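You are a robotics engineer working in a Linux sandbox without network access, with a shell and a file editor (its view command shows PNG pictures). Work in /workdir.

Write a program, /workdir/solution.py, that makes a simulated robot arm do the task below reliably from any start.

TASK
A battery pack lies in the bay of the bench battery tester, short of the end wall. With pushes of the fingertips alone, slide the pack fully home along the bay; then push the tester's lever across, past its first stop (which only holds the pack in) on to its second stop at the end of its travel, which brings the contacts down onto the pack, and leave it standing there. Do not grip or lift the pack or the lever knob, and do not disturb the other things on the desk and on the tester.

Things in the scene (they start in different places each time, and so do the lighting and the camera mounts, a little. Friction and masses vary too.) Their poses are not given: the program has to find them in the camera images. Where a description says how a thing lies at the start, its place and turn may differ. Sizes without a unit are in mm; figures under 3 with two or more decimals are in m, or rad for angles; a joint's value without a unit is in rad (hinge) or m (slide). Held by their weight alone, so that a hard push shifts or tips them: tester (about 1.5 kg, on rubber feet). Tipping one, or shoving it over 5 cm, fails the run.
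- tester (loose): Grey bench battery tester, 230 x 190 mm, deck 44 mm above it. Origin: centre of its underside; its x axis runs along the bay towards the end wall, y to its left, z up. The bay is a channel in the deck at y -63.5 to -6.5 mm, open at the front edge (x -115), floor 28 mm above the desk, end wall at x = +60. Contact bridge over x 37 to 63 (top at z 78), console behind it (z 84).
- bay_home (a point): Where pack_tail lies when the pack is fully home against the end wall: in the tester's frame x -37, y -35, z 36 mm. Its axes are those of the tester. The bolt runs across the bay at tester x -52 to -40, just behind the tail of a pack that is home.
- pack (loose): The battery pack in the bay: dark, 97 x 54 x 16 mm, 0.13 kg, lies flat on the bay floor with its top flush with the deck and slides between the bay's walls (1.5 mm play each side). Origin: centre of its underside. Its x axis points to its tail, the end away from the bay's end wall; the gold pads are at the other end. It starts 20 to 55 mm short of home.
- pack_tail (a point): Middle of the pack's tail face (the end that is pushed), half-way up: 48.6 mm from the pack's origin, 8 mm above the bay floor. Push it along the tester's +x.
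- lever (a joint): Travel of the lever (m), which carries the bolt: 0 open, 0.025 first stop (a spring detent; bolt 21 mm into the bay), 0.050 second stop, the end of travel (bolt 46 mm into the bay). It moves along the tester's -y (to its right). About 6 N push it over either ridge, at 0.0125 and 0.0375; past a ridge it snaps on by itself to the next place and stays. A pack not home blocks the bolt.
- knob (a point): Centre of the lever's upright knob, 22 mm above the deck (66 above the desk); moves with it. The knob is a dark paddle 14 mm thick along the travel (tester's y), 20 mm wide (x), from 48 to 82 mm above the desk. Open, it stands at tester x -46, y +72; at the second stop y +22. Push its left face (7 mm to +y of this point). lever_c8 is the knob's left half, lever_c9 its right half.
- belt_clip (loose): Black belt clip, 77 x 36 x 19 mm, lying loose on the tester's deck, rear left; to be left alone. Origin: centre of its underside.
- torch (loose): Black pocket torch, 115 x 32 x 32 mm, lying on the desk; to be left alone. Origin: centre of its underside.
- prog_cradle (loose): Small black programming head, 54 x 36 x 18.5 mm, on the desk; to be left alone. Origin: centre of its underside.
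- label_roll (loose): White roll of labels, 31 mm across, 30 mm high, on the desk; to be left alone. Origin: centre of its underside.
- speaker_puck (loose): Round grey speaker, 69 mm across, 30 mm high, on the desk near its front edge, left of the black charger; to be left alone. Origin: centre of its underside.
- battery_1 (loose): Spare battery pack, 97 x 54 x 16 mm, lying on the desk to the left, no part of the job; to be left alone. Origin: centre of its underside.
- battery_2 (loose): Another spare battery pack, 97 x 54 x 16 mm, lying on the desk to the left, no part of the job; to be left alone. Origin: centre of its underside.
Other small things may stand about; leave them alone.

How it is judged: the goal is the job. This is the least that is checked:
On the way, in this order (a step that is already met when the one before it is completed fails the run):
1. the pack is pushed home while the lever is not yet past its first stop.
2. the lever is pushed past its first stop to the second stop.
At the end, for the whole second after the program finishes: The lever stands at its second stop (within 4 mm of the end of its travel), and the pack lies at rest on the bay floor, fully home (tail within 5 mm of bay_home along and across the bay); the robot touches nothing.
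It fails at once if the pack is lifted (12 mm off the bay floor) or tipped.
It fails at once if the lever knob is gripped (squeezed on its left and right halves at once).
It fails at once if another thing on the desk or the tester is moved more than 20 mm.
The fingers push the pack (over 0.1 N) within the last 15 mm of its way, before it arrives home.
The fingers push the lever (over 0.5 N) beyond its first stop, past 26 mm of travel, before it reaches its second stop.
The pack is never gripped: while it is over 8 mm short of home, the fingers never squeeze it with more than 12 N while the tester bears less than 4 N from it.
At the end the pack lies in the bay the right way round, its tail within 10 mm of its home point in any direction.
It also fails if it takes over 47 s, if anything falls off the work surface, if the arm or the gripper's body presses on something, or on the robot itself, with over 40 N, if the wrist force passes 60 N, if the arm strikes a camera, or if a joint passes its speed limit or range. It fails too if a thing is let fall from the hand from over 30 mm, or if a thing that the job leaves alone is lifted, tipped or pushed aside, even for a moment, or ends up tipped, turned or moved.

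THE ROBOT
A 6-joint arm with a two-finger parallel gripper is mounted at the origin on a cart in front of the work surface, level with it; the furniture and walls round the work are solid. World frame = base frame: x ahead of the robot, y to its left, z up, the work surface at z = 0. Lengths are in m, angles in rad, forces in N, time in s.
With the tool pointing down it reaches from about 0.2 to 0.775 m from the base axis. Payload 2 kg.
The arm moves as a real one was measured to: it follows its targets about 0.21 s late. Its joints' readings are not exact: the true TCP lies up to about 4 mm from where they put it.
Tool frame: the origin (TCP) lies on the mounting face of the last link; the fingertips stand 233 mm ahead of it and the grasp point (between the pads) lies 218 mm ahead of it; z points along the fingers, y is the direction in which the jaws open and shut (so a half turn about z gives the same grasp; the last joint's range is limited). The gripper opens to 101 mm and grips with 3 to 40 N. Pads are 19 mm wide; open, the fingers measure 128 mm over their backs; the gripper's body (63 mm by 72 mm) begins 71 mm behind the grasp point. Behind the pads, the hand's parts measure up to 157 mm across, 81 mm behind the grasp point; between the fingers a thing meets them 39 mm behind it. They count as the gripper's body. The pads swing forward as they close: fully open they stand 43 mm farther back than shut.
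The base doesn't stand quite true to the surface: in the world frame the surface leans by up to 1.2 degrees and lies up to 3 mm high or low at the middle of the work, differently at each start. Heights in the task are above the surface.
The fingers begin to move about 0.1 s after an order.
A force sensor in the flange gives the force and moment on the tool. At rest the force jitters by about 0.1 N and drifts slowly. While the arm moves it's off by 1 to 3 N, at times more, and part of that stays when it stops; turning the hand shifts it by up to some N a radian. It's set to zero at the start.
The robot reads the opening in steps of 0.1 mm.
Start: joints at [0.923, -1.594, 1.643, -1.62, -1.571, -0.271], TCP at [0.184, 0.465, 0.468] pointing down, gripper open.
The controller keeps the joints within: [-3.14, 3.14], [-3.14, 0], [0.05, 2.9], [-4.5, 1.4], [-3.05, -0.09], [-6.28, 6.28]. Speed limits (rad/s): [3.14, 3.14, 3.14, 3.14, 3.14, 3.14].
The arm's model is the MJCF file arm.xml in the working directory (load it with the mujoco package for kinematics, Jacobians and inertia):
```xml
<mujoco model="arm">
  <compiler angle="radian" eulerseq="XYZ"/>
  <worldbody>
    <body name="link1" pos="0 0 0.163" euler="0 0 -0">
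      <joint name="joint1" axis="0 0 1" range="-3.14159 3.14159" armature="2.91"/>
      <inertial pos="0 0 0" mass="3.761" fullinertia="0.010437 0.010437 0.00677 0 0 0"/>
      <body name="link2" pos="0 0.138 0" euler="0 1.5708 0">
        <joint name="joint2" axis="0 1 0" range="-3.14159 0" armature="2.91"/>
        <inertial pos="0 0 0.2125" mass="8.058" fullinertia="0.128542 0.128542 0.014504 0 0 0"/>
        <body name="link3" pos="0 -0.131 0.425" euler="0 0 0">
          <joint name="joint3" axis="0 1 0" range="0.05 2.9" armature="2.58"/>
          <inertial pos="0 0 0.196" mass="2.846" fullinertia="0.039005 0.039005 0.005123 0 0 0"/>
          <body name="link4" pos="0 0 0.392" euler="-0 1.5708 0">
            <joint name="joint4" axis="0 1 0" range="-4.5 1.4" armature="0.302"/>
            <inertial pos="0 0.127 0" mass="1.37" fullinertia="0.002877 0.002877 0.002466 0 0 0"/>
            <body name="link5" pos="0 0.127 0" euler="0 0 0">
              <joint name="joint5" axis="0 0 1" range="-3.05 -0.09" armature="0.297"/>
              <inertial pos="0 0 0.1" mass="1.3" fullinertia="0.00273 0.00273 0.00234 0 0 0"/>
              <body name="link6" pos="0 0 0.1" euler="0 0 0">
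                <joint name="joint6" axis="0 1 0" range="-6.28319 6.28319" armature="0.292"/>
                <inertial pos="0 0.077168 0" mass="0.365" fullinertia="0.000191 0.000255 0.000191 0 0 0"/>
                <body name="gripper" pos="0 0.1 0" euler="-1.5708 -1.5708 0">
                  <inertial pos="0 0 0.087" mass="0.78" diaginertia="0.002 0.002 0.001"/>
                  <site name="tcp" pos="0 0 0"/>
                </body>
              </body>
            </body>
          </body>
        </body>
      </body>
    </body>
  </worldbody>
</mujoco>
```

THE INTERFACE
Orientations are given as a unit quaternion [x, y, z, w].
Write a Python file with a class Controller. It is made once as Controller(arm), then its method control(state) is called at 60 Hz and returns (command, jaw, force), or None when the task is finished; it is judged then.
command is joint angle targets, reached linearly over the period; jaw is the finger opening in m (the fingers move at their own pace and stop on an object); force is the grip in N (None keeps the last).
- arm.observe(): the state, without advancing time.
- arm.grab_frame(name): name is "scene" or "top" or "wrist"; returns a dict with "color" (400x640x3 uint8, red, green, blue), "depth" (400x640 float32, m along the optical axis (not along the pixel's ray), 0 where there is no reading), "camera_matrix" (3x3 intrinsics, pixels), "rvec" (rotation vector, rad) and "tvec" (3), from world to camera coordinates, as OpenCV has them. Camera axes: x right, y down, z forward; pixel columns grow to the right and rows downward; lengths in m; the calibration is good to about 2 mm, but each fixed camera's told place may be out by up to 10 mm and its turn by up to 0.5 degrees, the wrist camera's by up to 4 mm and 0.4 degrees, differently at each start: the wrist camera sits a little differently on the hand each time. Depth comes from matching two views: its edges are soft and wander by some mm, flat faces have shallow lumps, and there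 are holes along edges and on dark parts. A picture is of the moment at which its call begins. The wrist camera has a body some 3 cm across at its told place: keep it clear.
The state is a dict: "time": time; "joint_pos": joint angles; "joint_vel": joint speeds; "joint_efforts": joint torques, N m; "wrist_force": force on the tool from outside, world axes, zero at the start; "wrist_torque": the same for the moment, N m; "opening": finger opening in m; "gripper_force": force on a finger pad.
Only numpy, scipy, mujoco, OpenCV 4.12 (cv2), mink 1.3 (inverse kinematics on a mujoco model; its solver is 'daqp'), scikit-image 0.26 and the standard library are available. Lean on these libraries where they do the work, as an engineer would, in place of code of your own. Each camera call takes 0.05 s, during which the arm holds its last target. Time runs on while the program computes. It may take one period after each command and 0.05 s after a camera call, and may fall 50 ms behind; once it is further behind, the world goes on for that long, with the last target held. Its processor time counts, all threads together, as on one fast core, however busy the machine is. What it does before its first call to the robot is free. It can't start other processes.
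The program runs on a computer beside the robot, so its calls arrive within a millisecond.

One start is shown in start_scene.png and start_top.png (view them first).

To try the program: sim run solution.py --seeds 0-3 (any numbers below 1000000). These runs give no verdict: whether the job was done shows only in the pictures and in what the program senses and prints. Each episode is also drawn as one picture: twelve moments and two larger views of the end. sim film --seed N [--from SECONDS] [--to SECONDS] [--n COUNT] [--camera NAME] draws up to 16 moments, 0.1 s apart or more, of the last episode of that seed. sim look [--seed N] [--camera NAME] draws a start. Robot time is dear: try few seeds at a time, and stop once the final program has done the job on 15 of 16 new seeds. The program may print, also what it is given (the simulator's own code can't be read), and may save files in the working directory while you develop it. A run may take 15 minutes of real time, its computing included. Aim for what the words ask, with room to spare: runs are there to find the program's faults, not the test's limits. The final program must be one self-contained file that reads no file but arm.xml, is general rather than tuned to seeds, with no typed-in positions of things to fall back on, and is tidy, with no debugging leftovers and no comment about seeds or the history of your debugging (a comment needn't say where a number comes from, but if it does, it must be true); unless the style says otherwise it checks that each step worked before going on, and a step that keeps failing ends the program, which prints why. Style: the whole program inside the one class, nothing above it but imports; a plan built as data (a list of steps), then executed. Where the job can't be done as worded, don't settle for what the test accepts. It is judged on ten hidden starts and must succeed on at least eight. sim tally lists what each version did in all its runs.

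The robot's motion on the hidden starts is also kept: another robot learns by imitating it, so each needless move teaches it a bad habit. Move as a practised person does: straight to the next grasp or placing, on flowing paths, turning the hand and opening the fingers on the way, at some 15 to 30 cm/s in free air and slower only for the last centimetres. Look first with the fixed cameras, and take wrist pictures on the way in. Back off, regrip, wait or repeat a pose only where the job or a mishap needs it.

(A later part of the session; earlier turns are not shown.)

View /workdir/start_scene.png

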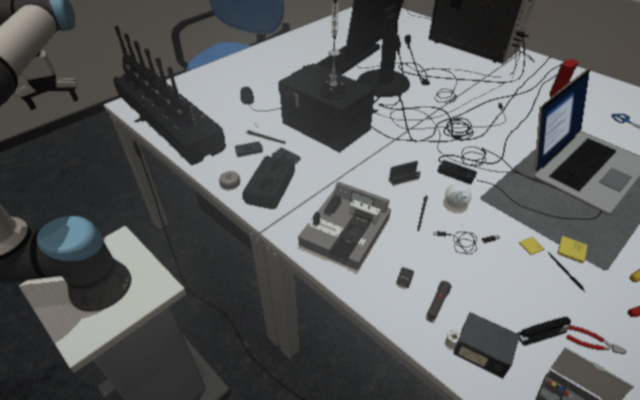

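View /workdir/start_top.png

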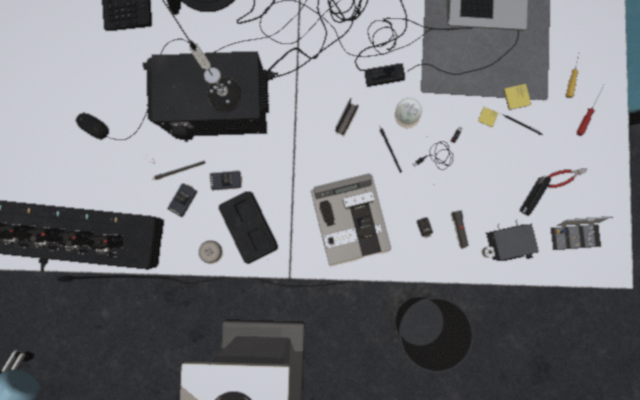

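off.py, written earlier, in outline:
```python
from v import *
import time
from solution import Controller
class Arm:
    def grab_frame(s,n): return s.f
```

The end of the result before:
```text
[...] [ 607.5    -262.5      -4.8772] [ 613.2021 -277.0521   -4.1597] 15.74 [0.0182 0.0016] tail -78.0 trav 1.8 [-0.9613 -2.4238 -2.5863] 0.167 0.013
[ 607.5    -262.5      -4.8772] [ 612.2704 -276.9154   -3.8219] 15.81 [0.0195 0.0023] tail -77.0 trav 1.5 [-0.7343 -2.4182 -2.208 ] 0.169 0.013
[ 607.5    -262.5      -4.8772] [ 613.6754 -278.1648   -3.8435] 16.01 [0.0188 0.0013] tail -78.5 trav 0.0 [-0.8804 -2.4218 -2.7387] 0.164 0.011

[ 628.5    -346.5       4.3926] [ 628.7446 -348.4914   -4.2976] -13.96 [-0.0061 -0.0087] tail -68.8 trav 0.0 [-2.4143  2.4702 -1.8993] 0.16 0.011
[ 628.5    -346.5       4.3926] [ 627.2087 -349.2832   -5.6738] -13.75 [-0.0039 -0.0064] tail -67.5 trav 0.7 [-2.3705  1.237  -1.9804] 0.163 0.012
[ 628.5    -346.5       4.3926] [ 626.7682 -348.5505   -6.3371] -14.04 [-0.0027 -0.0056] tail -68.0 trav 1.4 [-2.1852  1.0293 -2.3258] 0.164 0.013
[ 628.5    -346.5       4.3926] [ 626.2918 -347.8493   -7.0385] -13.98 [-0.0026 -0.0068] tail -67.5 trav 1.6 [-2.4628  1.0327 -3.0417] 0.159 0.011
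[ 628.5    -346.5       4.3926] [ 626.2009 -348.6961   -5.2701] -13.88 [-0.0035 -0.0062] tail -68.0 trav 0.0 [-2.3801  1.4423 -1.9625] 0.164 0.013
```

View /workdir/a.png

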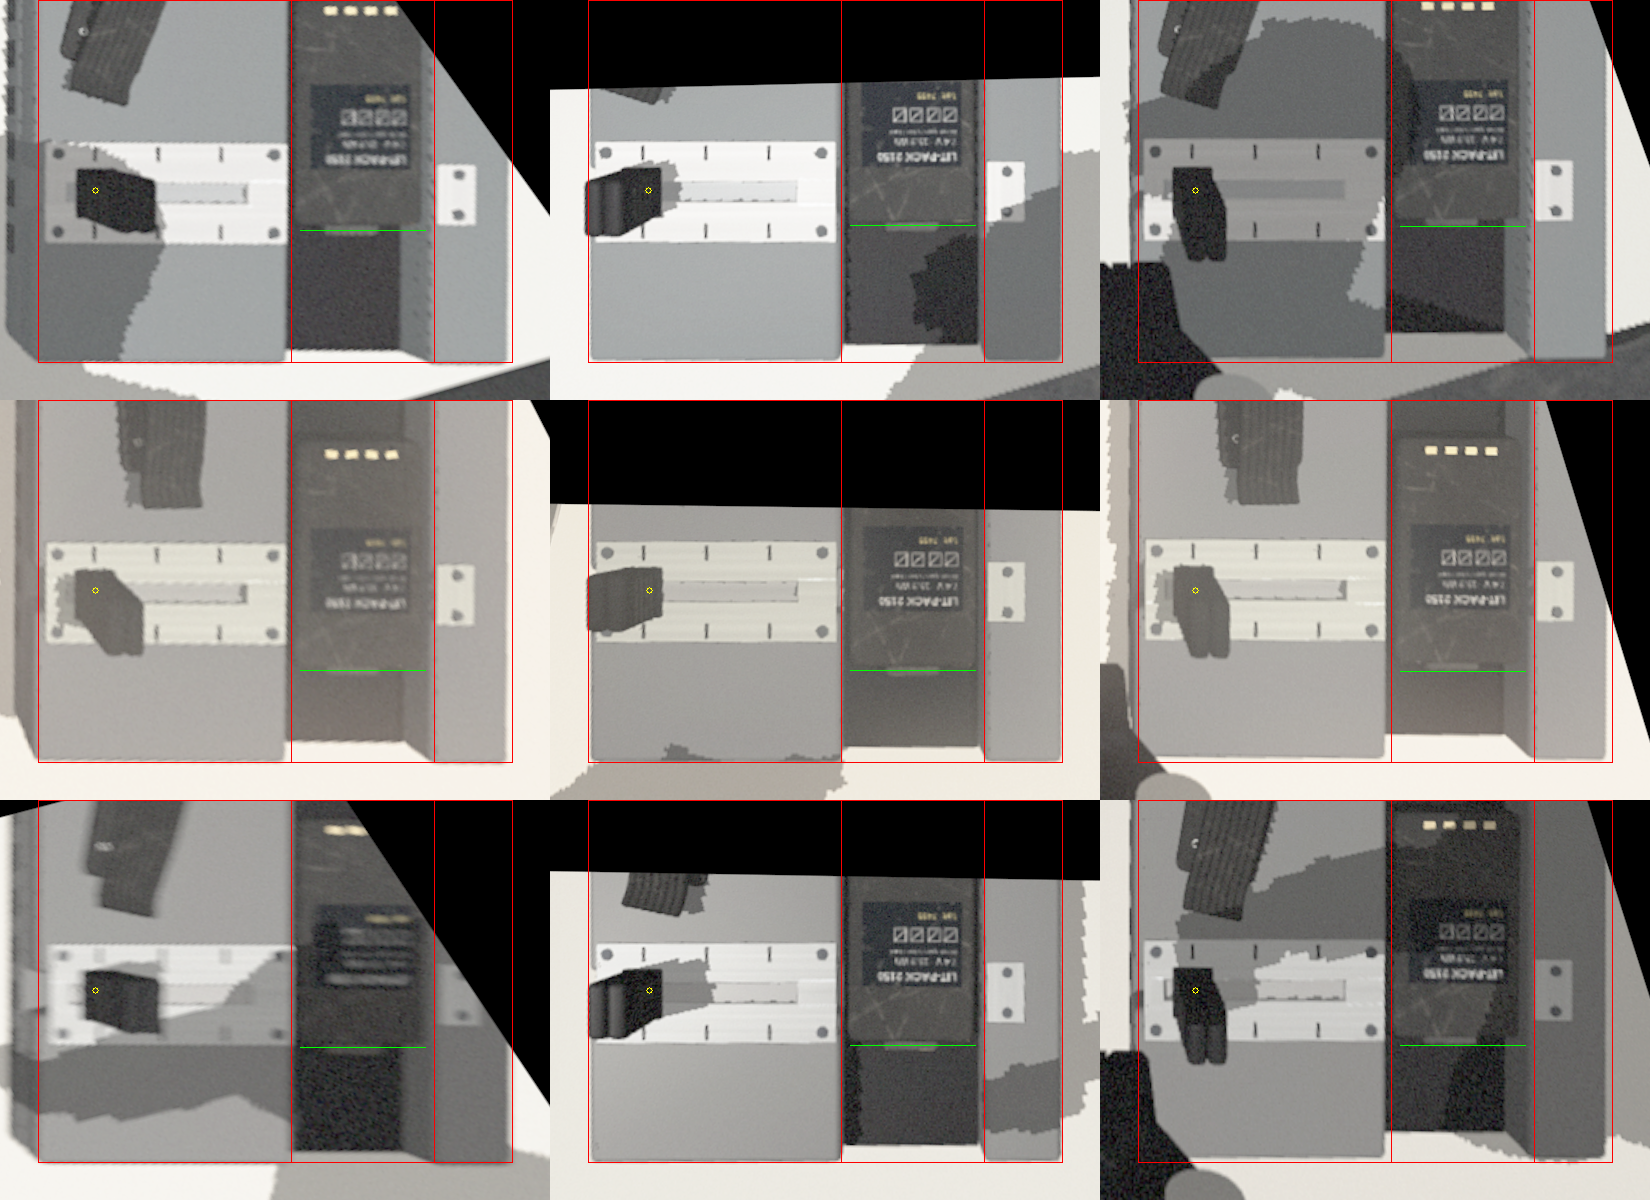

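```bash
cd /workdir; cat > tipc.py <<'E'
from off import *
def face(c,f,tip,tool,x0):
    R=cv2.Rodrigues(np.array(f['rvec']))[0];K=f['camera_matrix'];cam=-R.T@np.ravel(f['tvec'])
    z,y=np.mgrid[-.04:.012:.0001,-.025:.025:.0001]
    L=(np.stack([y*0+x0,y,z],-1)@tool.T+tip-cam)@R.T;uv=((L/L[...,2:])@K.T).astype('f4')
    im=cv2.remap(f['color'][...,::-1],uv[...,0],uv[...,1],cv2.INTER_LINEAR);im=(255*(im/255)**.5).astype('u1')
    d=cv2.remap(f['depth'],uv[...,0],uv[...,1],cv2.INTER_NEAREST);h=cv2.applyColorMap(np.clip((d-L[...,2])/.04*255+128,0,255).astype('u1'),cv2.COLORMAP_JET);h[d==0]=0
    for i in (im,h):
        cv2.line(i,(0,400),(500,400),(0,0,255))
        for u in (115,250,385): cv2.line(i,(u,0),(u,520),(0,0,255))
    return np.vstack([im,h])
if __name__=='__main__':
  r=[]
  for p in sorted(glob.glob('data/w*.pkl')):
    log,fr,T=pickle.load(open(p,'rb'));a=Arm();n,st,f=[x for x in fr if x[0]=='wrist'][-1 if r else 1]
    c=Controller(a);c.state=st;a.f=f;tip,tool=c.measured_pose();e=c.measure_mount(c.picture('w'),tip,tool);print(e)
    r.append(face(c,f,tip,tool,.0095+e[0]))
  cv2.imwrite('a.png',np.hstack(r))
E
python tipc.py
```

View /workdir/a.png

```text
[-0.0014  0.0012 -0.0037]
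[-0.0009 -0.0024 -0.0027]
[-0.0024  0.0014 -0.002 ]
```

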